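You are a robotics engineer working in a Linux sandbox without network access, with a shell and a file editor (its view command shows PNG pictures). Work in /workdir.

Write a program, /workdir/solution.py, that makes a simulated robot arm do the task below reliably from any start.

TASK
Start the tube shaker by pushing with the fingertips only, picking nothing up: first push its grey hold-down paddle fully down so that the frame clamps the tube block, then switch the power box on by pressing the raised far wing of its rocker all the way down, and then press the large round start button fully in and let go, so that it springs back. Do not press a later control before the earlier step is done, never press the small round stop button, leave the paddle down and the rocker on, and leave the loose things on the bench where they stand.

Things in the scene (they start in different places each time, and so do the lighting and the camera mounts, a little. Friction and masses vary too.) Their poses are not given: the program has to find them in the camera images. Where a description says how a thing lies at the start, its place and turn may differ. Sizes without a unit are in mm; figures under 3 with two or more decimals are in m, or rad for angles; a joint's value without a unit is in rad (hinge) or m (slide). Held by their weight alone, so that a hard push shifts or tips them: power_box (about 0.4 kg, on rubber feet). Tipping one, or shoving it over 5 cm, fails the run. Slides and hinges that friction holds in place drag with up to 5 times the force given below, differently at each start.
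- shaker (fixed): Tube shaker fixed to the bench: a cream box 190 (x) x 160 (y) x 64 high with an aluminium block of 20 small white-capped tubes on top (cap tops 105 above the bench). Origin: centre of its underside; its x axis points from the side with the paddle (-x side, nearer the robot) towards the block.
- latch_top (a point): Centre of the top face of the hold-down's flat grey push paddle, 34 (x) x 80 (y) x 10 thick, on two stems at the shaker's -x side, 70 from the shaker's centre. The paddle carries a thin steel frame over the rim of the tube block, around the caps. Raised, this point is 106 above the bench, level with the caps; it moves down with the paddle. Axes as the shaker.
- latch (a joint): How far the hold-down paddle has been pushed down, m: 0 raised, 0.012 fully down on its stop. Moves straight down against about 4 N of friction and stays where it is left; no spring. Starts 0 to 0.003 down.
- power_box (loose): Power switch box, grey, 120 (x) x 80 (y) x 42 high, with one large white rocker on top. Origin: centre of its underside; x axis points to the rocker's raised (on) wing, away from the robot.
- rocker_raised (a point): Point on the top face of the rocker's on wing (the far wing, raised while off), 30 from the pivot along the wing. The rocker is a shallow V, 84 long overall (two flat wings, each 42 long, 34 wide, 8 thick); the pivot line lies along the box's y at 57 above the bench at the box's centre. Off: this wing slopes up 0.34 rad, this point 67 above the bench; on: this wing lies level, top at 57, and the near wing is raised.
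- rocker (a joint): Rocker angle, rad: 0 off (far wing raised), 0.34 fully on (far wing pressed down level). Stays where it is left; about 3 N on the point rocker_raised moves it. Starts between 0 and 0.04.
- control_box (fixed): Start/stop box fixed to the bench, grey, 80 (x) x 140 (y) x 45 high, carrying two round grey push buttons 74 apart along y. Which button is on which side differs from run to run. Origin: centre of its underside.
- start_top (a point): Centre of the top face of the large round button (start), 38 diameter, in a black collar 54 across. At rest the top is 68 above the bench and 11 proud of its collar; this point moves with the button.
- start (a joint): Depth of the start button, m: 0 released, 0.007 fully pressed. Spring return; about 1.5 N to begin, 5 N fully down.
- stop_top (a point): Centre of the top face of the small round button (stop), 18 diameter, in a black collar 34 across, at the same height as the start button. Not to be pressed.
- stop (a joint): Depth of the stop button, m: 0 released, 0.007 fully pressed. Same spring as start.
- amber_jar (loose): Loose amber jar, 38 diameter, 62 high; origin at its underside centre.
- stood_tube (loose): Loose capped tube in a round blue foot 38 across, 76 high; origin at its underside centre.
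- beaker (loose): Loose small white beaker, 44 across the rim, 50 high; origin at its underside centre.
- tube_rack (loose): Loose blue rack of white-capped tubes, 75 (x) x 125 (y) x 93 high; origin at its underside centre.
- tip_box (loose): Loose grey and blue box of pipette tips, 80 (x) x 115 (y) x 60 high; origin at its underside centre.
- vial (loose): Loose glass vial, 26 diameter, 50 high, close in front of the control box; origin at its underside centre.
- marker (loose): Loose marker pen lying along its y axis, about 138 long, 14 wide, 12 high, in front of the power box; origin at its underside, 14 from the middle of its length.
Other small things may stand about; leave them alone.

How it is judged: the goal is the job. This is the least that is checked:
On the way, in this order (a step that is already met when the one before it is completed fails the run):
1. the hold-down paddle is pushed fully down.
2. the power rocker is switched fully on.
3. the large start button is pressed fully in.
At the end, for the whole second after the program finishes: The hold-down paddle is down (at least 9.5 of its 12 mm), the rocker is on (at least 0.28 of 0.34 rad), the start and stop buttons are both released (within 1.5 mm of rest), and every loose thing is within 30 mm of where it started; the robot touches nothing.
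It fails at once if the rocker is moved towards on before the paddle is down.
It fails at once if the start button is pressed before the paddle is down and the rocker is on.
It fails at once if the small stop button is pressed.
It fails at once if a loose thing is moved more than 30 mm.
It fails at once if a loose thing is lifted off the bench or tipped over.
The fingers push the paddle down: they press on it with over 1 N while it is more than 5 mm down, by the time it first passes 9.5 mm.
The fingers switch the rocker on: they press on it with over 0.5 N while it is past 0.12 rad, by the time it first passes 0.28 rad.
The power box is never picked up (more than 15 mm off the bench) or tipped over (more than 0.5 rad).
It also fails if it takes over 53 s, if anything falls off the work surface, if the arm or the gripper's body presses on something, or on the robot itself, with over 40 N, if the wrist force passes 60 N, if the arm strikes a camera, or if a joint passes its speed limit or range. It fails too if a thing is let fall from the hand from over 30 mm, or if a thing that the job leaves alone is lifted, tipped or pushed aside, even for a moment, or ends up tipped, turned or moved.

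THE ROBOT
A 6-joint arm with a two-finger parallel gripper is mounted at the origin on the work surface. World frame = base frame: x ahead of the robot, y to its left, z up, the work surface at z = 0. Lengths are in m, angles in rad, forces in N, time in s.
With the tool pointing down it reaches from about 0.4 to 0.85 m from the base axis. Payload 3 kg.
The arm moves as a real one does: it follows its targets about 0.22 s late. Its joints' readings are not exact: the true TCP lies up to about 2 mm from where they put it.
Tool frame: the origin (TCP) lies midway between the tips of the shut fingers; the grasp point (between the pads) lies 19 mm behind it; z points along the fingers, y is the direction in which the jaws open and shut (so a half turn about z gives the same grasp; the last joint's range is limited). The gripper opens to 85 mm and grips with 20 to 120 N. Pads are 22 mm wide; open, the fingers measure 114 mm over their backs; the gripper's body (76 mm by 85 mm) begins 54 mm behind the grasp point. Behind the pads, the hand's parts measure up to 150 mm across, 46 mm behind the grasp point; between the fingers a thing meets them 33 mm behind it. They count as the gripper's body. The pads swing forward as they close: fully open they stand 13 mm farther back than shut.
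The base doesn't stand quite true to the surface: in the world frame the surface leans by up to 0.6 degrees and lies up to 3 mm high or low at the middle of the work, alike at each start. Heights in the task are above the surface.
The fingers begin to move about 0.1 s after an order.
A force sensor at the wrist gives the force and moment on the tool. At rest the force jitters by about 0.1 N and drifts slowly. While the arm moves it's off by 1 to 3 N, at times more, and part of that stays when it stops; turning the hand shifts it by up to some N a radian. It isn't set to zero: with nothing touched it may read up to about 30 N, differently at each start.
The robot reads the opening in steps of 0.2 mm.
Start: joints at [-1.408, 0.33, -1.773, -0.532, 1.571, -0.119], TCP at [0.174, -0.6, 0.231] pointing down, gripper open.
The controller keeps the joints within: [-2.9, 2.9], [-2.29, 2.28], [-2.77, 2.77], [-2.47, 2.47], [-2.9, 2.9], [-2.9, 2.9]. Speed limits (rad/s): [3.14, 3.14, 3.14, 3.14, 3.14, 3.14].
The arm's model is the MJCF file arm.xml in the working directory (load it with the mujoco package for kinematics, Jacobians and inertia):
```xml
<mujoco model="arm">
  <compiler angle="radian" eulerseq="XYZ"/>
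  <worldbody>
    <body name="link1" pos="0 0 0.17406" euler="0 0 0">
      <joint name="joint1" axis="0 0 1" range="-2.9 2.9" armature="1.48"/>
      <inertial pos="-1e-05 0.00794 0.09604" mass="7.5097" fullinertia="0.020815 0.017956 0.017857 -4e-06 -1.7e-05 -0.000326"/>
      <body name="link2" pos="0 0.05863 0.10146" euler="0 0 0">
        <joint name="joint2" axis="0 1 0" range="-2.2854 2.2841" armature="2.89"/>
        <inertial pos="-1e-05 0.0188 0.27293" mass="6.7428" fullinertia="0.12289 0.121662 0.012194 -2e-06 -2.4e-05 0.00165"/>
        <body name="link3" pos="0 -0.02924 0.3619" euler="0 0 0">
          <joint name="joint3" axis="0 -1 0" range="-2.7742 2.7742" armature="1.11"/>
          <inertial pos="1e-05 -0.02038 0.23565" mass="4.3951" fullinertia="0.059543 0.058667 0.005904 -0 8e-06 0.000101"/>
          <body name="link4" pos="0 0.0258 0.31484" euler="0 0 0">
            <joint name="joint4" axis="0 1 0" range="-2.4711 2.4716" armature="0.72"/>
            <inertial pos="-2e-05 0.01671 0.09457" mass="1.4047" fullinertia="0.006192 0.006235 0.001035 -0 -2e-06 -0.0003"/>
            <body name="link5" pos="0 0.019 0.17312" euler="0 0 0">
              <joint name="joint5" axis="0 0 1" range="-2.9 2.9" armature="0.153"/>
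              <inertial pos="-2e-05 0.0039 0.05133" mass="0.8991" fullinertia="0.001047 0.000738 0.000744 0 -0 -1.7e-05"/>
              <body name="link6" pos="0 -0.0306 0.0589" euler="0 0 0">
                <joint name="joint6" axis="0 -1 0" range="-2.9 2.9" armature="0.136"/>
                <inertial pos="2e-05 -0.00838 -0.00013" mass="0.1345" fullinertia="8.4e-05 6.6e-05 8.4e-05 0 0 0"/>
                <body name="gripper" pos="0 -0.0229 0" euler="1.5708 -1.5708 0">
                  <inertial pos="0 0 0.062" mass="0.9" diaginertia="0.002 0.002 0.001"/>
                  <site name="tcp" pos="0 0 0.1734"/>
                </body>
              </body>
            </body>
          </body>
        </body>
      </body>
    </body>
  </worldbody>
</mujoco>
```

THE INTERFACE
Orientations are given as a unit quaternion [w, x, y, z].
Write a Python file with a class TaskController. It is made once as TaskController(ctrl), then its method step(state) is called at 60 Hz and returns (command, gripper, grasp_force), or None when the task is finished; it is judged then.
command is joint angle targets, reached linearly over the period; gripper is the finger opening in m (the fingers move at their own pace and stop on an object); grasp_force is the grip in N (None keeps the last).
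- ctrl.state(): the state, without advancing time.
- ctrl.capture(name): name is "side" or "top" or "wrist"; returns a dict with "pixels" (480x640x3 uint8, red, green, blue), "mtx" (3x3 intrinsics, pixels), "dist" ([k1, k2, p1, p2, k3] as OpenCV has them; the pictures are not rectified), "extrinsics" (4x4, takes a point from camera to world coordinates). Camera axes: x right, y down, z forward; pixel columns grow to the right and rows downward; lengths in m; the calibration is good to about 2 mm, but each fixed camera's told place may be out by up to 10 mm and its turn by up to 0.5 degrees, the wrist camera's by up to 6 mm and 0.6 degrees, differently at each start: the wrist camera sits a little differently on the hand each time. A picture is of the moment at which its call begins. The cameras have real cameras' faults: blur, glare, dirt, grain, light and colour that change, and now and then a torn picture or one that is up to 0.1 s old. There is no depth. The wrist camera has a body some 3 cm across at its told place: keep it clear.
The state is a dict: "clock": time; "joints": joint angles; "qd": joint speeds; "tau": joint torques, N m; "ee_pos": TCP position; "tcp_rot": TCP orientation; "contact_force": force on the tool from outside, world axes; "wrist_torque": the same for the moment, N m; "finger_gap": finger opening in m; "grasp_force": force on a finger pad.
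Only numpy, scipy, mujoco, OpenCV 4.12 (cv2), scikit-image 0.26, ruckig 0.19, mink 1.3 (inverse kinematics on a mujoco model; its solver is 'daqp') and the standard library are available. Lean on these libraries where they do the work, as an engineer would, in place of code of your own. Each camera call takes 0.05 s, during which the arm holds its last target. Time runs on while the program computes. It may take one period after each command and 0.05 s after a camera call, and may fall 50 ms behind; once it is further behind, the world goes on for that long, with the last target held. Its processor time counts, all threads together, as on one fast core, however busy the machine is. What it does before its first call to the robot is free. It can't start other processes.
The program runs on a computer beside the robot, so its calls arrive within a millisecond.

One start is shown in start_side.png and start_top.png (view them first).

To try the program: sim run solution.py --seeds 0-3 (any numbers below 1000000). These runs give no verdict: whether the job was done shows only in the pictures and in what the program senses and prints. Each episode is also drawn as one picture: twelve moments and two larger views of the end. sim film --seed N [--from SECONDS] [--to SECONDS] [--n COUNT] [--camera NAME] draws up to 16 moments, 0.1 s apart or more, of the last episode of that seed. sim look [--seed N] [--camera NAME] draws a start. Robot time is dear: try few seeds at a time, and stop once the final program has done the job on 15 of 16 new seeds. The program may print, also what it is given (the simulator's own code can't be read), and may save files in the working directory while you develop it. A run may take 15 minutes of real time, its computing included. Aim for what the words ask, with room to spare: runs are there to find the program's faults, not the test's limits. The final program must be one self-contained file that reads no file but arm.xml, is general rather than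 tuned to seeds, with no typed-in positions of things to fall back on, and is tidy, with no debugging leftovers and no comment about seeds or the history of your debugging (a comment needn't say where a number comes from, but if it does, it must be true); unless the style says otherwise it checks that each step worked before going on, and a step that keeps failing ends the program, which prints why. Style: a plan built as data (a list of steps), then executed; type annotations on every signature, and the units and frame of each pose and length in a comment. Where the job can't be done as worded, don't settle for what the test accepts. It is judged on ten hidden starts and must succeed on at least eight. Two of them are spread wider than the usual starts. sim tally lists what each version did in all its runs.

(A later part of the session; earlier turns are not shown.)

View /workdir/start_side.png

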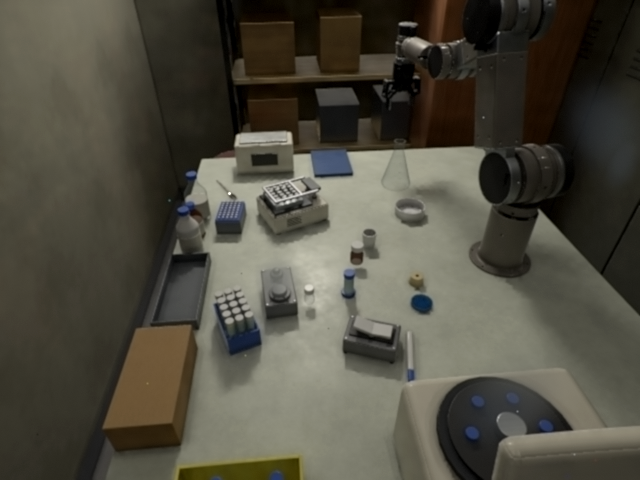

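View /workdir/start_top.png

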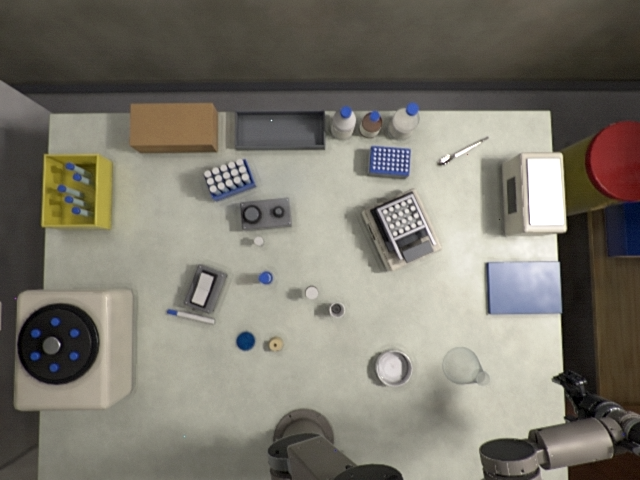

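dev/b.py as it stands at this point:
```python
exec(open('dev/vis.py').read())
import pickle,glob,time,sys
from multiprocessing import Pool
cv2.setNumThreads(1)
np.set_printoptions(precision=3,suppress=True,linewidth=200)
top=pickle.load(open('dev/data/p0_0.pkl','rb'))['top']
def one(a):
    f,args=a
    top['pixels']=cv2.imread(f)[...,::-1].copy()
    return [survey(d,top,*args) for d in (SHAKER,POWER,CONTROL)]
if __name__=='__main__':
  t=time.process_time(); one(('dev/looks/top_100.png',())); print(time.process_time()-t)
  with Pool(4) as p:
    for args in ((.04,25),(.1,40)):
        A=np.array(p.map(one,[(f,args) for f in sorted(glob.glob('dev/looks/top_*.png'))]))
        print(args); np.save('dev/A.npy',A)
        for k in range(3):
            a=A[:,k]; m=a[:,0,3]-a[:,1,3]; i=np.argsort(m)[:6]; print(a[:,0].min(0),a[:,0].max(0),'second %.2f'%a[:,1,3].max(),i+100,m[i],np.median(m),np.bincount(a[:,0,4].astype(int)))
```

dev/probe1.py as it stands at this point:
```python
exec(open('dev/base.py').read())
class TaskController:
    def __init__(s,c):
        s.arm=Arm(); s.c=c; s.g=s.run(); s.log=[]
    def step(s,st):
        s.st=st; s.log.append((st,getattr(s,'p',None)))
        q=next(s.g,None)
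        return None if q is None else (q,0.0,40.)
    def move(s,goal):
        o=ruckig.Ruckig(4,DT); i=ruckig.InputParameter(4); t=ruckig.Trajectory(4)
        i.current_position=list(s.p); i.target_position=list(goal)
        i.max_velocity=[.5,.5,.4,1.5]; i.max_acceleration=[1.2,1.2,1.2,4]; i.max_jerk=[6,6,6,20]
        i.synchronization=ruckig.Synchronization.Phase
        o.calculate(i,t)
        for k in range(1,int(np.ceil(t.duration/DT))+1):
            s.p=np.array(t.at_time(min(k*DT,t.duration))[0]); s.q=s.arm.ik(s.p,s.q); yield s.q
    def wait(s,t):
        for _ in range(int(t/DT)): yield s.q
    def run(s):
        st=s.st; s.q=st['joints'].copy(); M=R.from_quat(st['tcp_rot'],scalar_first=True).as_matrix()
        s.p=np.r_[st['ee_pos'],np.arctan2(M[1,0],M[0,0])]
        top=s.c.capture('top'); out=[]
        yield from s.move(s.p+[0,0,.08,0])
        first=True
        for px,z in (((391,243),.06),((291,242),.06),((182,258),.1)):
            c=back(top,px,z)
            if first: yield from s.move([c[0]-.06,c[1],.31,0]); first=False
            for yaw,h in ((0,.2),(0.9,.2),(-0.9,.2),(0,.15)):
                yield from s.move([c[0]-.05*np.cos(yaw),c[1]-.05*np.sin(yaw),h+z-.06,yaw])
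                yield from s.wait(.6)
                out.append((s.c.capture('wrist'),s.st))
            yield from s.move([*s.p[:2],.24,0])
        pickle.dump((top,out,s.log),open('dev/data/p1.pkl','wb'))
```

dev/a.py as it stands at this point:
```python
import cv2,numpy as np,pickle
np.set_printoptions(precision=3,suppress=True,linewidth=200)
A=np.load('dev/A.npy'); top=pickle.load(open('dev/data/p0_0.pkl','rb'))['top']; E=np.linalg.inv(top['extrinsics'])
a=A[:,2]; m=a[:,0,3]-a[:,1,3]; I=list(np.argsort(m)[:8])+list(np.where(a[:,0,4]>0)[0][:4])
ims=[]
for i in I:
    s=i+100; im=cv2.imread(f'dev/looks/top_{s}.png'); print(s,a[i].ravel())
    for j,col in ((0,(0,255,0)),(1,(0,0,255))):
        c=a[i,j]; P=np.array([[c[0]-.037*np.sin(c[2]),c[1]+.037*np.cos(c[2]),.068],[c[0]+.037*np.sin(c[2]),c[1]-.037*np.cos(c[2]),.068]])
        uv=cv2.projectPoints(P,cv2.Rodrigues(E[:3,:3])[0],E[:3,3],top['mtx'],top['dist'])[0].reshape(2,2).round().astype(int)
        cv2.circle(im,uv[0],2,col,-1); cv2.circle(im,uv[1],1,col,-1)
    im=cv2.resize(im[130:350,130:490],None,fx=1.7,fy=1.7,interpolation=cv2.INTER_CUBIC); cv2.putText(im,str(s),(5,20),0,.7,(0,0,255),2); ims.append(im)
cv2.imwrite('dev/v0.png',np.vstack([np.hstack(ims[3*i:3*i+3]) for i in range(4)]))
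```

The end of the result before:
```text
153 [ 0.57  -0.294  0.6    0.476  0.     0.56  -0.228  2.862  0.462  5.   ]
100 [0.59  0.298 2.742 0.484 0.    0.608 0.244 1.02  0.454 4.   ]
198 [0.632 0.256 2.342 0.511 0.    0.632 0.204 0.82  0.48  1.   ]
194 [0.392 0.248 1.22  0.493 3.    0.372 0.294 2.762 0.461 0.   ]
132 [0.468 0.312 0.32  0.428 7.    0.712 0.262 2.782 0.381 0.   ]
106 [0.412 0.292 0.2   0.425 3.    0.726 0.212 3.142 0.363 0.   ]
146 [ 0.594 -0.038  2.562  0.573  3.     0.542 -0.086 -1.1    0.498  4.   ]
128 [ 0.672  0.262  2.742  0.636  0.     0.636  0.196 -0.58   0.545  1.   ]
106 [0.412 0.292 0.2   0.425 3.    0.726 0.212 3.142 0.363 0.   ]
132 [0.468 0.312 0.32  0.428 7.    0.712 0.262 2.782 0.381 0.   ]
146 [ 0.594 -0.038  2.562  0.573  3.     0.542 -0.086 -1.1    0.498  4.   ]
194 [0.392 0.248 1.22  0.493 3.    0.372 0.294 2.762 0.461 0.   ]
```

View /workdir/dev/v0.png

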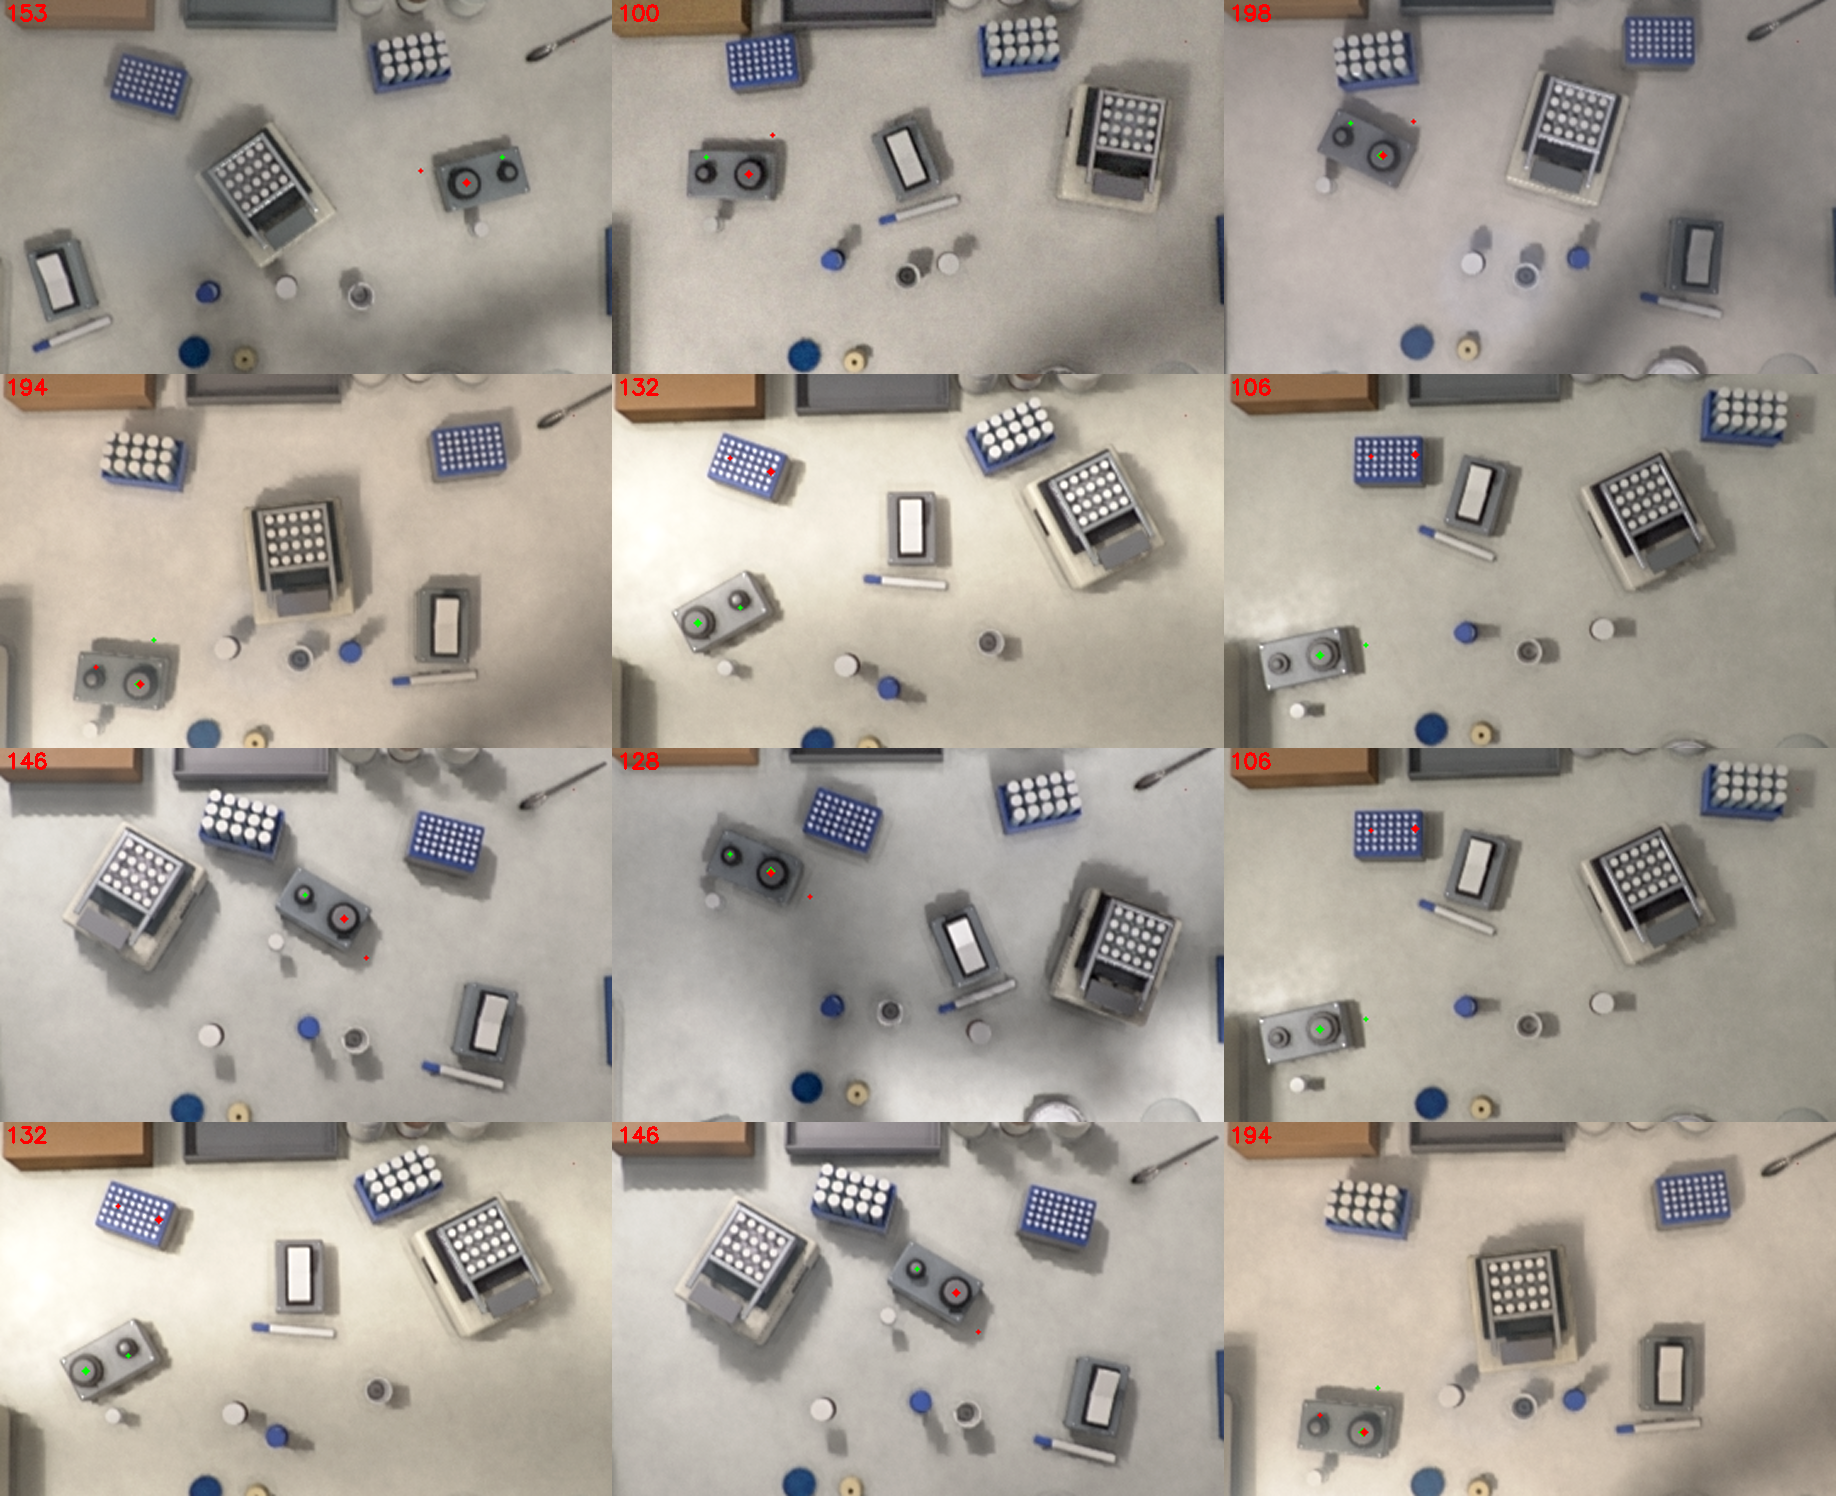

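```bash
cd /workdir; cat > solution.py <<'E'
"""Start the tube shaker with the shut fingertips: paddle down, rocker on, start pressed.

The top camera finds the three devices roughly, the wrist camera measures each one from
close by, and every push is made and checked by feel, with the wrist force sensor.

Conventions: m, rad, N, s, in the world (= base) frame unless a comment says otherwise.
The tool always points down, so a hand pose is [x, y, z, yaw]: the TCP's place and the
heading of the tool's x axis. A device pose is [x, y, yaw].
"""
from __future__ import annotations

from collections.abc import Generator
from dataclasses import dataclass
from typing import Any, NamedTuple

import cv2
import mink
import mujoco
import numpy as np
import ruckig
from scipy.spatial.transform import Rotation
from skimage.feature import peak_local_max

Array = np.ndarray
Picture = dict[str, Any]
Action = Generator[Array, None, Any]  # yields one set of joint targets (rad) per period

PERIOD = 1 / 60  # s
MM = 1e-3  # m


class StepFailed(Exception):
    """A step did not work; the message says why."""


def turn(yaw: float) -> Array:
    """Rotation of the plane by yaw (rad)."""
    return np.array([[np.cos(yaw), -np.sin(yaw)], [np.sin(yaw), np.cos(yaw)]])


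# ----------------------------------------------------------------------- device models

BLACK, DARK, GREY, STEEL, BENCH, WHITE = 40, 80, 110, 170, 190, 230  # rough grey levels


class Solid(NamedTuple):
    """An upright convex part of a device, as it looks from above."""

    top: Array  # corners of its top face, m, device frame
    foot: float  # height down to which its sides show, m above the bench
    shade: int
    side_shade: int


def block(x: tuple[float, float], y: tuple[float, float], z: tuple[float, float],
          shade: int, side_shade: int = BLACK) -> Solid:
    """A cuboid from its extents (mm, device frame)."""
    corners = [(x[i], y[j], z[1]) for i, j in ((0, 0), (1, 0), (1, 1), (0, 1))]
    return Solid(np.array(corners) * MM, z[0] * MM, shade, side_shade)


def disc(x: float, y: float, diameter: float, z: tuple[float, float], shade: int) -> Solid:
    """An upright cylinder from its centre, diameter and height range (mm, device frame)."""
    angles = np.linspace(0, 2 * np.pi, 24, endpoint=False)
    rim = [(x + diameter / 2 * np.cos(a), y + diameter / 2 * np.sin(a), z[1]) for a in angles]
    return Solid(np.array(rim) * MM, z[0] * MM, shade, shade)


@dataclass(frozen=True, eq=False)
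class Device:
    """What a device looks like. Its frame stands on the bench, z up."""

    name: str
    height: float  # of its most telling features, m above the bench
    centre: tuple[float, float]  # middle of its outline, m, device frame
    headings: tuple[float, ...]  # its x axis lies within YAW_SPREAD of one of these, rad
    solids: tuple[Solid, ...]  # lowest first


SHAKER = Device("shaker", 0.105, (0.0, 0.0), (0.0,), (
    block((-43, 87), (-65, 65), (64, 72), BLACK),  # platform
    block((-15, 75), (-50, 50), (72, 96), DARK),  # tube block
    *(disc(30 + 21.7 * (row - 1.5), 18.2 * (column - 2), 12.5, (105, 105), WHITE)
      for row in range(4) for column in range(5)),  # caps
    block((-74, 79), (45.5, 54), (102, 102), STEEL),  # the frame's four bars
    block((-74, 79), (-54, -45.5), (102, 102), STEEL),
    block((71, 79), (-54, 54), (102, 102), STEEL),
    block((-19, -11), (-54, 54), (102, 102), STEEL),
    block((-87, -53), (-40, 40), (95, 105), GREY),  # paddle
))
POWER_BOX = Device("power box", 0.057, (0.0, 0.0), (0.0,), (
    block((-60, 60), (-40, 40), (4, 42), GREY, GREY),
    block((-49, 49), (-23, 23), (42, 46), BLACK),  # bezel
    block((-42, 0), (-17, 17), (57, 57), WHITE),  # near wing
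    Solid(np.array([(0, -17, 57), (39.6, -17, 71), (39.6, 17, 71), (0, 17, 57)]) * MM,
          0.071, WHITE, WHITE),  # raised wing
))
# This frame is under the start button; swapping the buttons equals a half turn of the box.
CONTROL_BOX = Device("control box", 0.057, (0.0, -0.037), (0.0, np.pi), (
    block((-40, 40), (-107, 33), (0, 45), GREY, GREY),
    disc(0, 0, 54, (45, 57), BLACK),
    disc(0, -74, 34, (45, 57), BLACK),
    disc(0, 0, 38, (68, 68), GREY),  # start
    disc(0, -74, 18, (68, 68), GREY),  # stop
))


# ------------------------------------------------------------------------------ vision

YAW_SPREAD = 1.1  # rad
WORK_CENTRE = np.array([0.55, 0.0])  # middle of the area searched, m
WORK_HALF = (0.30, 0.54)  # half its size in x and y, m


class Fit(NamedTuple):
    """A device's pose and how well its model fits the picture there (0 to 1)."""

    xy: Array  # m
    yaw: float  # rad
    score: float


def edge_field(image: Array, soft: float) -> Array:
    """The image's gradient, levelled off above `soft` so that lighting matters little."""
    smooth = cv2.GaussianBlur(image.astype(np.float32), (0, 0), 0.8)
    gradient = np.dstack([cv2.Sobel(smooth, cv2.CV_32F, 1, 0, scale=1 / 8),
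                          cv2.Sobel(smooth, cv2.CV_32F, 0, 1, scale=1 / 8)])
    return gradient / np.sqrt(energy(gradient) + soft ** 2)[..., None]


def energy(field: Array) -> Array:
    """Squared length of each vector of an edge field."""
    return field[..., 0] ** 2 + field[..., 1] ** 2


def plan_view(picture: Picture, centre: Array, half: Array, height: float, cell: float) -> Array:
    """Log brightness on the plane z = height (m), `half` cells each way from `centre` (m).

    Cells are `cell` (m) wide; columns run along world x and rows along world y.
    """
    corner = centre - cell * half
    cell_to_world = np.array([[cell, 0, corner[0]], [0, cell, corner[1]], [0, 0, height], [0, 0, 1]])
    cell_to_camera = np.linalg.inv(picture["extrinsics"])[:3] @ cell_to_world
    maps = cv2.initUndistortRectifyMap(picture["mtx"], picture["dist"], np.linalg.inv(cell_to_camera),
                                       np.eye(3), (2 * half + 1).tolist(), cv2.CV_32FC1)
    return cv2.remap(picture["log_grey"], *maps, cv2.INTER_LINEAR, borderMode=cv2.BORDER_REPLICATE)


def draw(device: Device, yaw: float, eye: Array, cell: float, half: int) -> tuple[Array, Array]:
    """The device's expected plan view and its outline mask, `half` cells each way.

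    eye: the camera's place relative to the device's origin, m, world axes.
    """
    fine = 3  # drawn this much finer, for smooth edges
    size = 2 * half + 1
    image = np.full((fine * size, fine * size), BENCH, np.uint8)
    mask = np.zeros_like(image)
    for solid in device.solids:
        from_eye = solid.top[:, :2] @ turn(yaw).T - eye[:2]
        heights = np.stack([solid.top[:, 2:], np.minimum(solid.top[:, 2:], solid.foot)])
        seen = eye[:2] + from_eye * (eye[2] - device.height) / (eye[2] - heights)
        top, foot = np.round(fine * (seen / cell + half) + fine // 2).astype(np.int32)
        outline = cv2.convexHull(np.vstack([top, foot]))
        cv2.fillConvexPoly(mask, outline, 1)
        cv2.fillConvexPoly(image, outline, solid.side_shade)
        cv2.fillConvexPoly(image, top, solid.shade)
    mask = cv2.dilate(mask[fine // 2::fine, fine // 2::fine], np.ones((3, 3), np.uint8))
    return cv2.resize(image, (size, size), interpolation=cv2.INTER_AREA), mask.astype(np.float32)


def match(device: Device, picture: Picture, centre: Array, reach: tuple[float, float],
          yaws: Array, cell: float, count: int = 1) -> list[Fit]:
    """The best fits, by correlation of edges, within `reach` (m) of `centre` (m)."""
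    half = np.round(np.array(reach) / cell).astype(int)
    radius = int(max(np.hypot(*s.top[:, :2].T).max() for s in device.solids) / cell) + 4
    seen = edge_field(plan_view(picture, centre, half + radius, device.height, cell), 0.1)
    seen_energy = energy(seen)
    eye = picture["extrinsics"][:3, 3] - np.append(centre, 0.0)
    scores = []
    for yaw in yaws:
        image, mask = draw(device, yaw, eye, cell, radius)
        model = edge_field(image, 40.0)
        covered = cv2.matchTemplate(seen_energy, mask, cv2.TM_CCORR) + 0.002 * mask.sum()
        scores.append(cv2.matchTemplate(seen, model, cv2.TM_CCORR) / np.sqrt(energy(model).sum() * covered))
    best, best_yaw = np.max(scores, axis=0), yaws[np.argmax(scores, axis=0)]
    peaks = peak_local_max(best, min_distance=4, threshold_abs=-1.0, num_peaks=count, exclude_border=False)
    return [Fit(centre + cell * (np.array([col, row]) - half), float(best_yaw[row, col]), float(best[row, col]))
            for row, col in peaks]


def all_yaws(device: Device) -> Array:
    """Every way the device may be turned, rad."""
    return np.concatenate([h + np.arange(-YAW_SPREAD, YAW_SPREAD + 0.01, 0.1) for h in device.headings])


def find_on_bench(device: Device, picture: Picture) -> list[Fit]:
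    """The likeliest distinct places of the device in a top picture, best first."""
    yaws = all_yaws(device)
    rough = match(device, picture, WORK_CENTRE, WORK_HALF, yaws, 4 * MM, count=8)
    fits = [fit for guess in rough for fit in match(device, picture, guess.xy, (0.015, 0.015), yaws, 2.5 * MM)]
    distinct: list[Fit] = []
    for fit in sorted(fits, key=lambda f: -f.score):
        if all(np.linalg.norm(fit.xy - other.xy) > 0.04 for other in distinct):
            distinct.append(fit)
    return distinct


def find_close_up(device: Device, picture: Picture, near: Array) -> Fit:
    """The device's pose in a wrist picture, given its rough place `near` (m)."""
    for guess in match(device, picture, near, (0.05, 0.05), all_yaws(device), 2 * MM):
        yaws = guess.yaw + np.linspace(-0.075, 0.075, 7)
        for fit in match(device, picture, guess.xy, (0.005, 0.005), yaws, 0.8 * MM):
            return fit
    return Fit(near, 0.0, 0.0)


# --------------------------------------------------------------------------------- arm

TOP_SPEED = [0.5, 0.5, 0.3, 1.8]  # of a hand pose: m/s, rad/s
ACCELERATION = [1.2, 1.2, 1.0, 5.0]  # m/s^2, rad/s^2
JERK = [6.0, 6.0, 6.0, 25.0]  # m/s^3, rad/s^3
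BUMP_FORCE = 20.0  # change of the wrist force that stops a free move, N


class Arm:
    """Hand motions, as generators of joint targets, and the robot's senses."""

    def __init__(self, ctrl: Any) -> None:
        model = mujoco.MjModel.from_xml_path("arm.xml")
        self.ctrl = ctrl
        self.kinematics = mink.Configuration(model)
        self.limits = [mink.ConfigurationLimit(model)]
        self.task = mink.FrameTask("tcp", "site", position_cost=1.0, orientation_cost=0.3)
        self.state: dict[str, Any] = ctrl.state()
        self.joints = np.array(self.state["joints"])  # the last targets, rad
        x_axis = self.tool_rotation()[:, 0]
        self.pose = np.append(self.state["ee_pos"], np.arctan2(x_axis[1], x_axis[0]))  # commanded hand pose

    def tool_rotation(self) -> Array:
        """The measured rotation from the tool frame to the world."""
        return Rotation.from_quat(self.state["tcp_rot"], scalar_first=True).as_matrix()

    def aim(self, pose: Array) -> Array:
        """Command a hand pose next to the last one; returns its joint targets (rad)."""
        rotation = mink.SO3.from_z_radians(pose[3]) @ mink.SO3.from_x_radians(np.pi)
        self.task.set_target(mink.SE3.from_rotation_and_translation(rotation, pose[:3]))
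        self.kinematics.update(self.joints)
        for _ in range(2):
            change = mink.solve_ik(self.kinematics, [self.task], 1.0, "daqp", 1e-6, limits=self.limits)
            self.kinematics.integrate_inplace(change, 1.0)
        if np.abs(self.kinematics.q - self.joints).max() > 2.8 * PERIOD:
            raise StepFailed(f"the arm cannot follow the path at {np.round(pose, 3)}")
        self.pose, self.joints = pose, self.kinematics.q.copy()
        return self.joints

    def move(self, goal: Array, guarded: bool = True) -> Action:
        """Move straight to a hand pose; a guarded move stops if the hand bumps into something."""
        request, path = ruckig.InputParameter(4), ruckig.Trajectory(4)
        request.current_position, request.target_position = self.pose.tolist(), goal.tolist()
        request.max_velocity, request.max_acceleration, request.max_jerk = TOP_SPEED, ACCELERATION, JERK
        request.synchronization = ruckig.Synchronization.Phase
        ruckig.Ruckig(4).calculate(request, path)
        force = np.array(self.state["contact_force"])
        for time in np.arange(PERIOD, path.duration + PERIOD, PERIOD):
            if guarded and np.linalg.norm(self.state["contact_force"] - force) > BUMP_FORCE:
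                raise StepFailed("the hand bumped into something")
            yield self.aim(np.array(path.at_time(min(time, path.duration))[0]))

    def rise(self, height: float) -> Action:
        """Lift the hand straight up to `height` (m), if it is lower."""
        if self.pose[2] < height - MM:
            yield from self.move(np.array([*self.pose[:2], height, self.pose[3]]), guarded=False)

    def hold(self, duration: float) -> Action:
        """Stand for `duration` (s); returns the mean upward force on the tool (N, not zeroed)."""
        forces = []
        for _ in range(round(duration / PERIOD)):
            yield self.joints
            forces.append(self.state["contact_force"][2])
        return float(np.mean(forces))

    def photograph(self, camera: str) -> Picture:
        """The median of three pictures, which removes a torn one. The arm must be at rest."""
        shots = [self.ctrl.capture(camera) for _ in range(3)]
        a, b, c = (cv2.cvtColor(shot["pixels"], cv2.COLOR_RGB2GRAY) for shot in shots)
        median = np.clip(c, np.minimum(a, b), np.maximum(a, b))
        return {**shots[-1], "log_grey": np.log(median.astype(np.float32) + 20)}
#PLAN
E
cat > dev/b.py <<'E'
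import sys; sys.path.insert(0,'.')
from solution import *
import pickle,glob,time
from multiprocessing import Pool
cv2.setNumThreads(1)
np.set_printoptions(precision=3,suppress=True,linewidth=200)
top=pickle.load(open('dev/data/p0_0.pkl','rb'))['top']
def lg(p): return np.log(cv2.cvtColor(p,cv2.COLOR_RGB2GRAY).astype('f4')+20)
def one(f):
    top['log_grey']=lg(cv2.imread(f)[...,::-1].copy())
    return [[np.r_[f.xy,f.yaw,f.score] for f in (find_on_bench(d,top)+[Fit(np.zeros(2),0,0)])[:2]] for d in (SHAKER,POWER_BOX,CONTROL_BOX)]
if __name__=='__main__':
  t=time.process_time(); one('dev/looks/top_100.png'); print(time.process_time()-t)
  with Pool(4) as p:
        A=np.array(p.map(one,sorted(glob.glob('dev/looks/top_*.png'))))
        np.save('dev/A2.npy',A)
        for k in range(3):
            a=A[:,k]; m=a[:,0,3]-a[:,1,3]; i=np.argsort(m)[:6]; print(a[:,0].min(0),a[:,0].max(0),'second %.2f'%a[:,1,3].max(),i+100,m[i],np.median(m))
  t_,out,log=pickle.load(open('dev/data/p1.pkl','rb')); t_['log_grey']=lg(t_['pixels'])
  for j,d in enumerate((POWER_BOX,CONTROL_BOX,SHAKER)):
    c=find_on_bench(d,t_)[0]; print(c)
    for i,(cam,s) in enumerate(out):
        cam['log_grey']=lg(cam['pixels']); t=time.process_time()
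        if i//4==j: print(find_close_up(d,cam,c.xy),time.process_time()-t)
        elif i%4==0: print('   wrong',find_close_up(d,cam,s['ee_pos'][:2]+[.05,0]).score)
E
time OMP_NUM_THREADS=1 python dev/b.py
```

```text
2.028915485
[ 0.336 -0.412 -0.6    0.477] [0.697 0.392 0.6   0.905] second 0.49 [125 177 216 218 212 167] [0.121 0.163 0.172 0.179 0.187 0.204] 0.42682144045829773
[ 0.358 -0.432 -0.7    0.614] [0.702 0.406 0.7   0.89 ] second 0.57 [130 212 182 193 215 171] [0.129 0.157 0.172 0.174 0.181 0.196] 0.3608768880367279
[ 0.304 -0.555 -0.6    0.458] [0.736 0.538 3.742 0.908] second 0.76 [106 164 103 132 188 100] [0.009 0.014 0.036 0.039 0.054 0.055] 0.2822923958301544
Fit(xy=array([ 0.536, -0.239]), yaw=0.5000000000000013, score=0.8858761787414551)
Fit(xy=array([ 0.54, -0.25]), yaw=0.45000000000000123, score=0.7728623151779175) 0.0869046830000002
Fit(xy=array([ 0.538, -0.253]), yaw=0.45000000000000134, score=0.7422642707824707) 0.08608988699999998
Fit(xy=array([ 0.544, -0.249]), yaw=0.45000000000000134, score=0.7901522517204285) 0.08603642899999997
Fit(xy=array([ 0.54, -0.25]), yaw=0.45000000000000123, score=0.7484795451164246) 0.08590175899999997
   wrong 0.20093867182731628
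   wrong 0.20432497560977936
Fit(xy=array([0.532, 0.011]), yaw=2.8415926535897937, score=0.8165029287338257)
   wrong 0.26374682784080505
Fit(xy=array([ 0.536, -0.001]), yaw=2.8415926535897937, score=0.6488025784492493) 0.22571092100000012
Fit(xy=array([ 0.534, -0.005]), yaw=2.8415926535897937, score=0.6655734777450562) 0.2292084439999993
Fit(xy=array([0.541, 0.   ]), yaw=2.8415926535897937, score=0.6587035655975342) 0.2307595710000001
Fit(xy=array([ 0.536, -0.001]), yaw=2.8415926535897937, score=0.6674827337265015) 0.22711277500000016
   wrong 0.18593406677246094
Fit(xy=array([0.498, 0.335]), yaw=-0.0999999999999992, score=0.7927838563919067)
   wrong 0.12970666587352753
   wrong 0.13063259422779083
Fit(xy=array([0.503, 0.322]), yaw=-0.04999999999999921, score=0.7560473084449768) 0.15920895000000002
Fit(xy=array([0.501, 0.318]), yaw=-0.04999999999999921, score=0.7233119606971741) 0.15805238799999977
Fit(xy=array([0.507, 0.323]), yaw=-0.04999999999999921, score=0.7614124417304993) 0.15491075999999993
Fit(xy=array([0.503, 0.321]), yaw=-0.04999999999999921, score=0.6811635494232178) 0.15396052799999982

real	1m15.203s
user	4m19.564s
sys	0m0.943s
```

```bash
cd /workdir; cat > dev/a.py <<'E'
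import cv2,numpy as np,pickle
np.set_printoptions(precision=3,suppress=True,linewidth=200)
A=np.load('dev/A2.npy'); top=pickle.load(open('dev/data/p0_0.pkl','rb'))['top']; E=np.linalg.inv(top['extrinsics'])
a=A[:,2]; m=a[:,0,3]-a[:,1,3]; I=list(np.argsort(m)[:9])
print(np.where(abs(a[:,0,1])>.45)[0]+100)
ims=[]
for i in I:
    s=i+100; im=cv2.imread(f'dev/looks/top_{s}.png'); print(s,a[i].ravel())
    for j,col in ((0,(0,255,0)),(1,(0,0,255))):
        c=a[i,j]; P=np.array([[c[0],c[1],.068],[c[0]+.074*np.sin(c[2]),c[1]-.074*np.cos(c[2]),.068]])
        uv=cv2.projectPoints(P,cv2.Rodrigues(E[:3,:3])[0],E[:3,3],top['mtx'],top['dist'])[0].reshape(2,2).round().astype(int)
        cv2.circle(im,uv[0],2,col,-1); cv2.circle(im,uv[1],1,col,-1)
    im=cv2.resize(im[110:380,70:550],None,fx=1.3,fy=1.3,interpolation=cv2.INTER_CUBIC); cv2.putText(im,str(s),(5,20),0,.7,(0,0,255),2); ims.append(im)
cv2.imwrite('dev/v0.png',np.vstack([np.hstack(ims[3*i:3*i+3]) for i in range(3)]))
E
python dev/a.py
```

View /workdir/dev/v0.png

```text
[132 150 164]
106 [ 0.406  0.328  0.2    0.458  0.457 -0.555  0.     0.45 ]
164 [ 0.502  0.538  3.142  0.769  0.394 -0.228 -0.1    0.755]
103 [ 0.55   0.226  0.1    0.597  0.469 -0.547  0.     0.561]
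132 [ 0.373 -0.555  0.     0.471  0.699  0.229  2.742  0.432]
188 [ 0.444  0.22   3.042  0.707  0.455 -0.555  0.     0.653]
100 [0.576 0.264 3.042 0.561 0.464 0.525 3.042 0.506]
194 [0.361 0.26  3.042 0.649 0.468 0.547 3.242 0.573]
178 [ 0.556 -0.148  3.042  0.699  0.377 -0.555  0.     0.588]
209 [ 0.434  0.152  0.7    0.626  0.392 -0.285  3.642  0.508]
```

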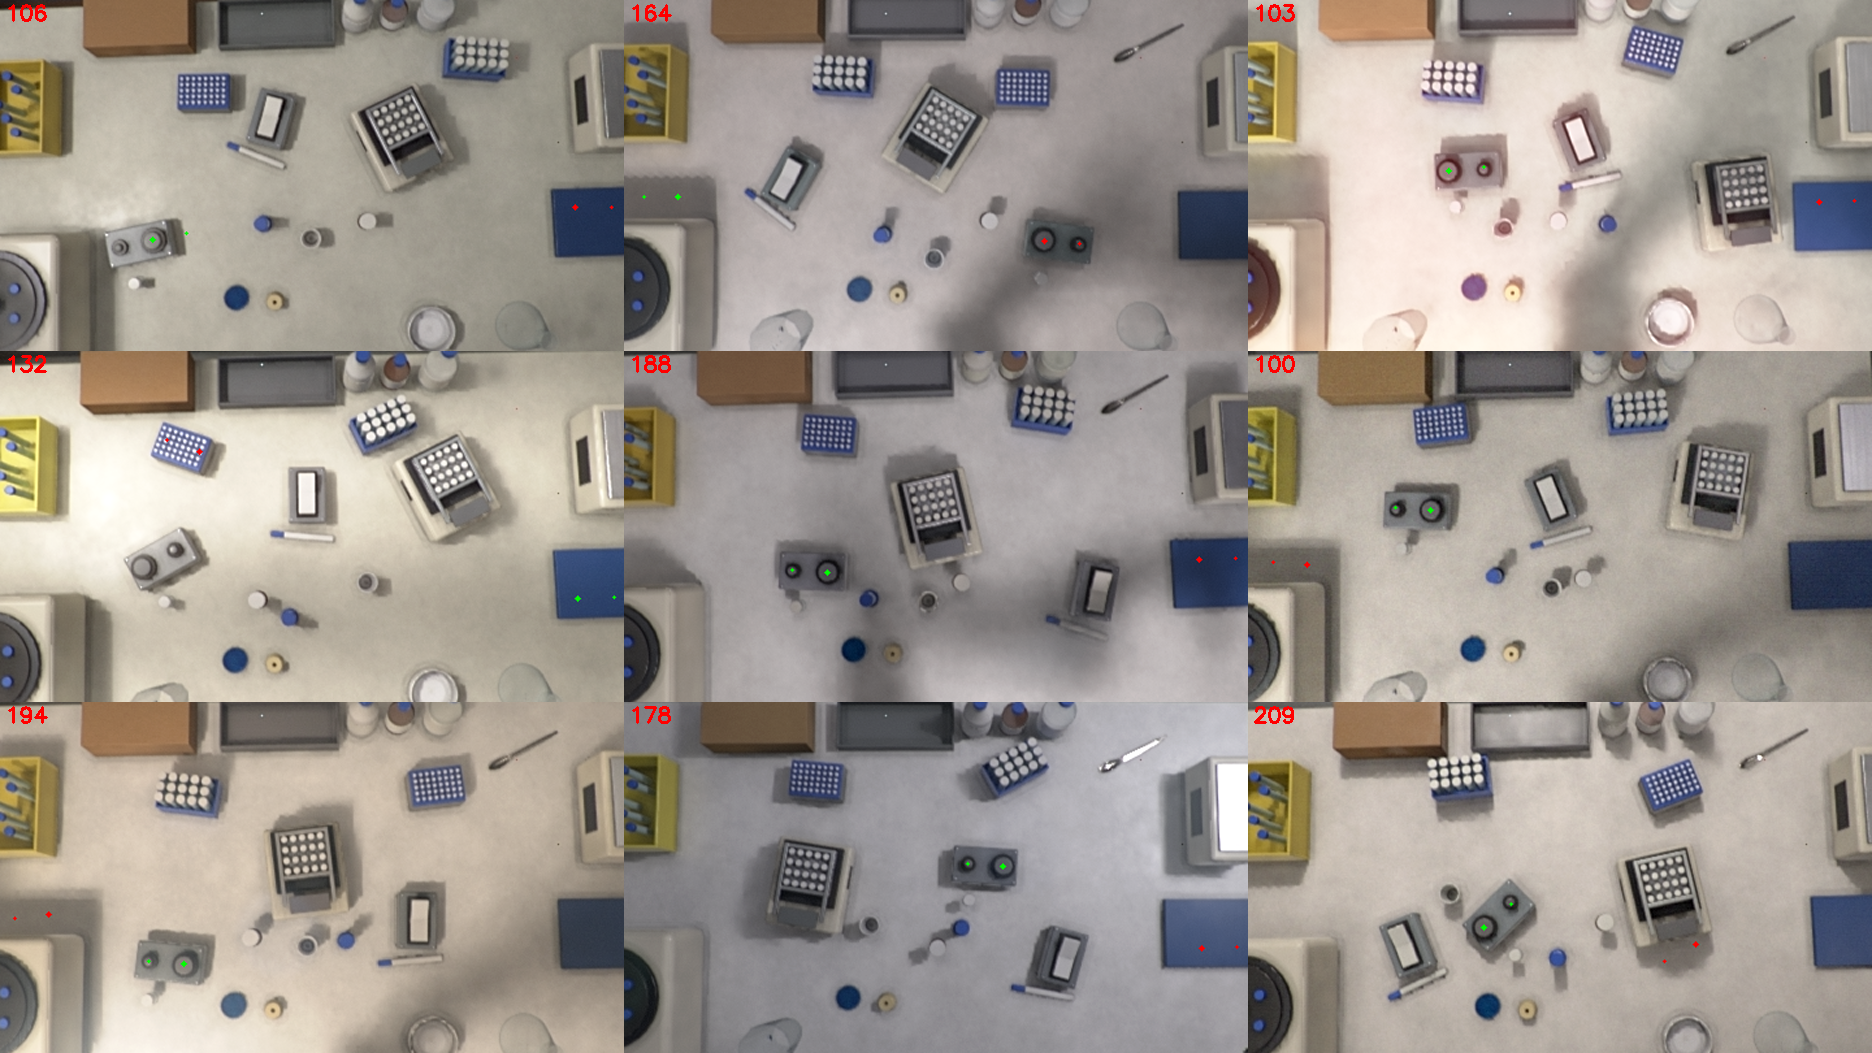

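```bash
cd /workdir; sed -i 's/np.ones((3, 3), np.uint8))/np.ones((5, 5), np.uint8))/' solution.py
cat > dev/c.py <<'E'
import sys; sys.path.insert(0,'.')
import solution as S
from solution import *
import pickle,glob,time
from multiprocessing import Pool
cv2.setNumThreads(1)
np.set_printoptions(precision=3,suppress=True,linewidth=200)
top=pickle.load(open('dev/data/p0_0.pkl','rb'))['top']
def lg(p): return np.log(cv2.cvtColor(p,cv2.COLOR_RGB2GRAY).astype('f4')+20)
def dev(t,s,b,zb):
    return Device("control box", 0.057, (0.0, -0.037), (0.0, np.pi), (
    block((-40, 40), (-107, 33), (0, 45), t,s), disc(0, 0, 54, (45, 57), BLACK), disc(0, -74, 34, (45, 57), BLACK),
    disc(0, 0, 38, (68, 68), b), disc(0, -74, 18, (68, 68), b)))
ef=S.edge_field
def one(a):
    f,p=a
    S.edge_field=lambda im,soft: ef(im,p[3] if soft<1 else soft)
    top['log_grey']=lg(cv2.imread(f)[...,::-1].copy())
    return [np.r_[f.xy,f.yaw,f.score] for f in (find_on_bench(dev(*p),top)+[Fit(np.zeros(2),0,0)])[:2]]
if __name__=='__main__':
  ref=np.load('dev/A2.npy')[:,2,0]; ref[64]=np.load('dev/A2.npy')[64,2,1]; ref[32,:3]=[.455,.35,.5]; ref[6,2]=3.35
  with Pool(4) as p:
    for par in ((110,110,110,.1),(150,130,130,.1),(170,150,150,.1),(150,130,130,.05),(170,150,150,.05),(185,185,150,.07)):
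        a=np.array(p.map(one,[(f,par) for f in sorted(glob.glob('dev/looks/top_*.png'))]))
        bad=np.linalg.norm(a[:,0,:2]-ref[:,:2],axis=1)>.02; by=abs(a[:,0,2]-ref[:,2])>.25
        m=a[:,0,3]-a[:,1,3]; i=np.argsort(m)[:6]; print(par,np.where(bad)[0]+100,np.where(by)[0]+100,'min %.2f second %.2f'%(a[:,0,3].min(),a[:,1,3].max()),i+100,m[i],np.median(m))
E
time OMP_NUM_THREADS=1 python dev/c.py
```

```text
(110, 110, 110, 0.1) [] [106] min 0.44 second 0.55 [106 100 146 209 129 187] [0.039 0.077 0.124 0.13  0.131 0.137] 0.29790742695331573
(150, 130, 130, 0.1) [] [] min 0.53 second 0.50 [106 129 187 103 150 148] [0.116 0.167 0.212 0.22  0.225 0.24 ] 0.3548802584409714
(170, 150, 150, 0.1) [] [] min 0.54 second 0.51 [106 129 150 148 132 194] [0.116 0.175 0.211 0.216 0.229 0.236] 0.33720697462558746
(150, 130, 130, 0.05) [] [] min 0.53 second 0.51 [106 129 187 103 174 182] [0.104 0.11  0.18  0.19  0.198 0.211] 0.3111961781978607
(170, 150, 150, 0.05) [] [] min 0.53 second 0.51 [106 129 132 187 180 148] [0.113 0.122 0.196 0.199 0.2   0.2  ] 0.29274170100688934
(185, 185, 150, 0.07) [] [] min 0.49 second 0.52 [106 148 132 150 158 129] [0.068 0.131 0.168 0.169 0.172 0.18 ] 0.2651717811822891

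real	3m26.618s
user	12m47.105s
sys	0m2.922s
```

```bash
cd /workdir; python - <<'E'
s=open('solution.py').read()
s=s.replace("BLACK, DARK, GREY, STEEL, BENCH, WHITE = 40, 80, 110, 170, 190, 230  # rough grey levels","BLACK, DARK, GREY, MID, PALE, STEEL, BENCH, WHITE = 40, 80, 110, 130, 150, 170, 190, 230  # grey levels")
s=s.replace("(0, 45), GREY, GREY)","(0, 45), PALE, MID)").replace("(68, 68), GREY)","(68, 68), MID)")
s=s.replace('''TOP_SPEED = [0.5, 0.5, 0.3, 1.8]  # of a hand pose: m/s, rad/s
ACCELERATION = [1.2, 1.2, 1.0, 5.0]  # m/s^2, rad/s^2
JERK = [6.0, 6.0, 6.0, 25.0]  # m/s^3, rad/s^3
''','''# Limits on distance from the base axis (m), bearing (rad), height (m) and joint 6 (rad).
TOP_SPEED = [0.35, 1.0, 0.3, 1.8]  # per s
ACCELERATION = [1.0, 2.0, 1.0, 5.0]  # per s^2
JERK = [6.0, 10.0, 6.0, 25.0]  # per s^3
''')
s=s.replace('''class Arm:
''','''def to_polar(pose: Array) -> list[float]:
    """A hand pose as [radius (m), bearing (rad), z (m), yaw relative to the bearing (rad)]."""
    bearing = np.arctan2(pose[1], pose[0])
    return [np.hypot(pose[0], pose[1]), bearing, pose[2], pose[3] - bearing]


def from_polar(polar: list[float]) -> Array:
    """The hand pose that to_polar describes."""
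    radius, bearing, z, twist = polar
    return np.array([radius * np.cos(bearing), radius * np.sin(bearing), z, bearing + twist])


class Arm:
''')
s=s.replace("Move straight to a hand pose; a guarded move stops if the hand bumps into something.","Swing about the base to a hand pose; a guarded move stops if the hand bumps.")
s=s.replace("self.pose.tolist(), goal.tolist()","to_polar(self.pose), to_polar(goal)").replace("np.array(path.at_time(min(time, path.duration))[0])","from_polar(path.at_time(min(time, path.duration))[0])")
s=s.replace("#PLAN\n",'''

# ------------------------------------------------------------------------------- steps

TRAVEL_HEIGHT = 0.20  # lowest TCP height between devices, m
VIEW_HEIGHT = 0.15  # TCP above a device's features for a close look, m
VIEW_OFFSET = np.array([0.048, -0.025])  # what is mid-picture then, from the TCP, m, tool x and y
NEAREST = 0.40  # least distance of a viewpoint from the base axis, m
GOOD_FIT = 0.42  # least score of a close-up fit
CAMERA_ERROR_LIMIT = 0.015  # more than the wrist camera's mount can explain, m
SETTLE = 0.5  # for the arm to catch up with its targets, s
HOVER = 0.015  # m


class Job:
    """The arm and what is known about the scene so far."""

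    def __init__(self, ctrl: Any) -> None:
        self.arm = Arm(ctrl)
        self.guesses: dict[Device, list[Fit]] = {}
        self.places: dict[Device, Fit] = {}
        self.camera_error = np.zeros(2)  # seen minus true place, m, world axes at hand yaw 0


@dataclass(frozen=True)
class Survey:
    """Find the devices roughly with the top camera."""

    devices: tuple[Device, ...]

    def run(self, job: Job) -> Action:
        yield from job.arm.hold(0.1)
        picture = job.arm.photograph("top")
        for device in self.devices:
            job.guesses[device] = find_on_bench(device, picture)[:3]
            if not job.guesses[device]:
                raise StepFailed(f"the top camera does not show the {device.name}")


@dataclass(frozen=True)
class Measure:
    """Measure a device with the wrist camera, from each of the given hand yaws (rad).

    The camera's mounting error turns with the hand, so two or more yaws also reveal that
    error, which is then taken off all later measurements.
    """

    device: Device
    hand_yaws: tuple[float, ...]

    def run(self, job: Job) -> Action:
        for guess in job.guesses[self.device]:
            for extra_turn in (0.0, 0.5):
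                fits = []
                yaws = np.array(self.hand_yaws) + extra_turn * np.sign(guess.xy[1])
                for yaw in yaws:
                    fit = yield from self.look(job.arm, guess, yaw)
                    if fit.score < GOOD_FIT:
                        break
                    fits.append(fit)
                    guess = fit
                if len(fits) == len(yaws) and self.accept(job, fits, yaws):
                    return
                print(f"no clear view of the {self.device.name} near {np.round(guess.xy, 3)}")
        raise StepFailed(f"the wrist camera cannot make out the {self.device.name}")

    def look(self, arm: Arm, guess: Fit, yaw: float) -> Action:
        """Bring the camera over the guess with the hand at `yaw` (rad); returns the fit."""
        centre = guess.xy + turn(guess.yaw) @ self.device.centre
        xy = centre - turn(yaw) @ (VIEW_OFFSET * [1, -1])
        xy *= max(1.0, NEAREST / np.linalg.norm(xy))
        yield from arm.rise(TRAVEL_HEIGHT)
        yield from arm.move(np.array([*xy, self.device.height + VIEW_HEIGHT, yaw]))
        yield from arm.hold(SETTLE)
        return find_close_up(self.device, arm.photograph("wrist"), guess.xy)

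    def accept(self, job: Job, fits: list[Fit], yaws: Array) -> bool:
        """Record the device's pose, unless the views contradict each other."""
        if len(fits) > 1:
            system = np.vstack([np.hstack([np.eye(2), turn(yaw)]) for yaw in yaws])
            error = np.linalg.lstsq(system, np.concatenate([fit.xy for fit in fits]))[0][2:]
            if np.linalg.norm(error) > CAMERA_ERROR_LIMIT or np.ptp([fit.yaw for fit in fits]) > 0.1:
                return False
            job.camera_error = error
        place = fits[-1]._replace(xy=fits[-1].xy - turn(yaws[-1]) @ job.camera_error)
        job.places[self.device] = place
        print(f"{self.device.name}: at {np.round(place.xy, 4)} m, yaw {place.yaw:.2f} rad, fit {place.score:.2f}")
        return True


@dataclass(frozen=True)
class Push:
    name: str
    device: Device
    spot: tuple[float, float]
    top: float
    force: float

    def run(self, job: Job) -> Action:
        arm, place = job.arm, job.places[self.device]
        xy = place.xy + turn(place.yaw) @ self.spot
        yaw = (place.yaw + np.pi / 2) % np.pi - np.pi / 2
        yield from arm.move(np.array([*xy, self.top + HOVER, yaw]))
        yield from arm.hold(SETTLE)
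        zero = yield from arm.hold(0.2)
        while arm.pose[2] > self.top - 0.03:
            f = arm.state["contact_force"][2] - zero
            if f > self.force: break
            yield arm.aim(arm.pose - [0, 0, 0.004 * PERIOD, 0])
        yield from arm.hold(0.6)
        for _ in range(90):
            yield arm.aim(arm.pose + [0, 0, 0.008 * PERIOD, 0])
        yield from arm.hold(0.4)


@dataclass(frozen=True)
class Withdraw:
    """Lift the hand clear of everything."""

    def run(self, job: Job) -> Action:
        yield from job.arm.rise(TRAVEL_HEIGHT)
        yield from job.arm.hold(SETTLE)


PLAN = [
    Survey((SHAKER, POWER_BOX, CONTROL_BOX)),
    Measure(SHAKER, hand_yaws=(-1.2, 1.2)),
    Push("paddle", SHAKER, (-0.070, 0.0), 0.106, 23.0),
    Measure(POWER_BOX, hand_yaws=(0.0,)),
    Push("rocker", POWER_BOX, (0.022, 0.0), 0.069, 18.0),
    Measure(CONTROL_BOX, hand_yaws=(0.0,)),
    Push("start", CONTROL_BOX, (0.0, 0.0), 0.068, 10.0),
    Withdraw(),
]

GRIP_FORCE = 60.0  # keeps the shut fingers firm, N


class TaskController:
    """Executes PLAN, one period per call, with the fingers shut throughout."""

    def __init__(self, ctrl: Any) -> None:
        cv2.setNumThreads(1)
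        self.job = Job(ctrl)
        self.targets = self.execute()

    def execute(self) -> Action:
        """Run the steps in order; the first that fails ends the job."""
        try:
            for step in PLAN:
                yield from step.run(self.job)
            print("done: the shaker is started")
        except StepFailed as failure:
            print(f"stopped: {failure}")
            yield from Withdraw().run(self.job)

    def step(self, state: dict[str, Any]) -> tuple[Array, float, float] | None:
        """The next joint targets (rad), finger opening (m) and grip (N), or None at the end."""
        self.job.arm.state = state
        joints = next(self.targets, None)
        return None if joints is None else (joints, 0.0, GRIP_FORCE)
''')
open('solution.py','w').write(s)
E
cat > dev/tail.py <<'E'

import pickle as _p, os as _o, time as _t
_TC=TaskController; _fc=find_close_up; _fb=find_on_bench; _R=[]
def find_close_up(d,p,n):
    f=_fc(d,p,n); _R.append((d.name,p,n,tuple(f))); print('   close',d.name,np.round(f.xy,4),round(f.yaw,2),round(f.score,2)); return f
def find_on_bench(d,p):
    f=_fb(d,p); print('   top',d.name,[(np.round(g.xy,3).tolist(),round(g.yaw,2),round(g.score,2)) for g in f[:2]]); return f
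class TaskController(_TC):
    def __init__(s,c):
        super().__init__(c); s.log=[]
    def step(s,st):
        r=super().step(st); s.log.append(np.r_[st['clock'],st['ee_pos'],s.job.arm.pose,st['contact_force'],st['wrist_torque'],st['finger_gap'],st['joints']])
        if r is None:
            n='dev/data/run_%d_%04d.pkl'%(_t.time(),int(abs(s.log[0][8])*1e4)%10000); print('   log',n,'cam err',np.round(s.job.camera_error*1e3,1))
            _p.dump((np.array(s.log),_R),open(n,'wb'))
        return r
E
cat > dev/go.sh <<'E'
cd /workdir; cat solution.py dev/tail.py > dev/logged.py; sim run dev/logged.py --seeds $1
E
sh dev/go.sh 1-2; python -c "import matplotlib; print(matplotlib.__version__)"
```

```text
seed 1: ran (47.97 s, 2.5 s of it while the program computed)
  peaks (forces smoothed over 0.04 s; joint_speed as a share of its limit): {'wrist_N': 51.46, 'joint_speed': 0.57}
  printed:
       top shaker [([0.498, 0.334], -0.1, 0.77), ([0.838, 0.309], 0.0, 0.37)]
       top power box [([0.536, -0.239], 0.5, 0.85), ([0.382, 0.498], 0.0, 0.46)]
       top control box [([0.532, 0.01], 2.84, 0.81), ([0.574, 0.01], 3.44, 0.44)]
       close shaker [0.5088 0.3221] -0.05 0.76
       close shaker [0.5008 0.3165] -0.05 0.74
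    shaker: at [0.5059 0.3177] m, yaw -0.05 rad, fit 0.74
       close power box [ 0.5395 -0.2505] 0.45 0.78
    power box: at [ 0.5425 -0.2548] m, yaw 0.45 rad, fit 0.78
       close control box [ 0.5355 -0.0007] 2.84 0.64
    control box: at [ 0.5385 -0.005 ] m, yaw 2.84 rad, fit 0.64
    done: the shaker is started
       log dev/data/run_1799220320_1893.pkl cam err [-3.   4.3]
seed 2: ran (47.34 s, 2.58 s of it while the program computed)
  peaks (forces smoothed over 0.04 s; joint_speed as a share of its limit): {'wrist_N': 52.69, 'joint_speed': 0.57}
  printed:
       top shaker [([0.602, 0.016], -0.2, 0.85), ([0.646, 0.008], -0.2, 0.42)]
       top power box [([0.554, 0.334], 0.1, 0.65), ([0.345, 0.438], 0.0, 0.48)]
       top control box [([0.502, -0.226], -0.2, 0.82), ([0.482, -0.372], 3.04, 0.43)]
       close shaker [0.588  0.0168] -0.2 0.8
       close shaker [0.5928 0.008 ] -0.2 0.81
    shaker: at [0.5921 0.0133] m, yaw -0.20 rad, fit 0.81
       close power box [0.5392 0.3247] 0.08 0.69
    power box: at [0.5439 0.3273] m, yaw 0.08 rad, fit 0.69
       close control box [ 0.4876 -0.2295] -0.15 0.67
    control box: at [ 0.4923 -0.2269] m, yaw -0.15 rad, fit 0.67
    done: the shaker is started
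       log dev/data/run_1799220319_5377.pkl cam err [-4.7 -2.6]
seed 1 drawn, picture: /workdir/pics/film_5_1.png
seed 2 drawn, picture: /workdir/pics/film_5_2.png
2 run
Traceback (most recent call last):
  File "<string>", line 1, in <module>
    import matplotlib; print(matplotlib.__version__)
    ^^^^^^^^^^^^^^^^^
ModuleNotFoundError: No module named 'matplotlib'
```

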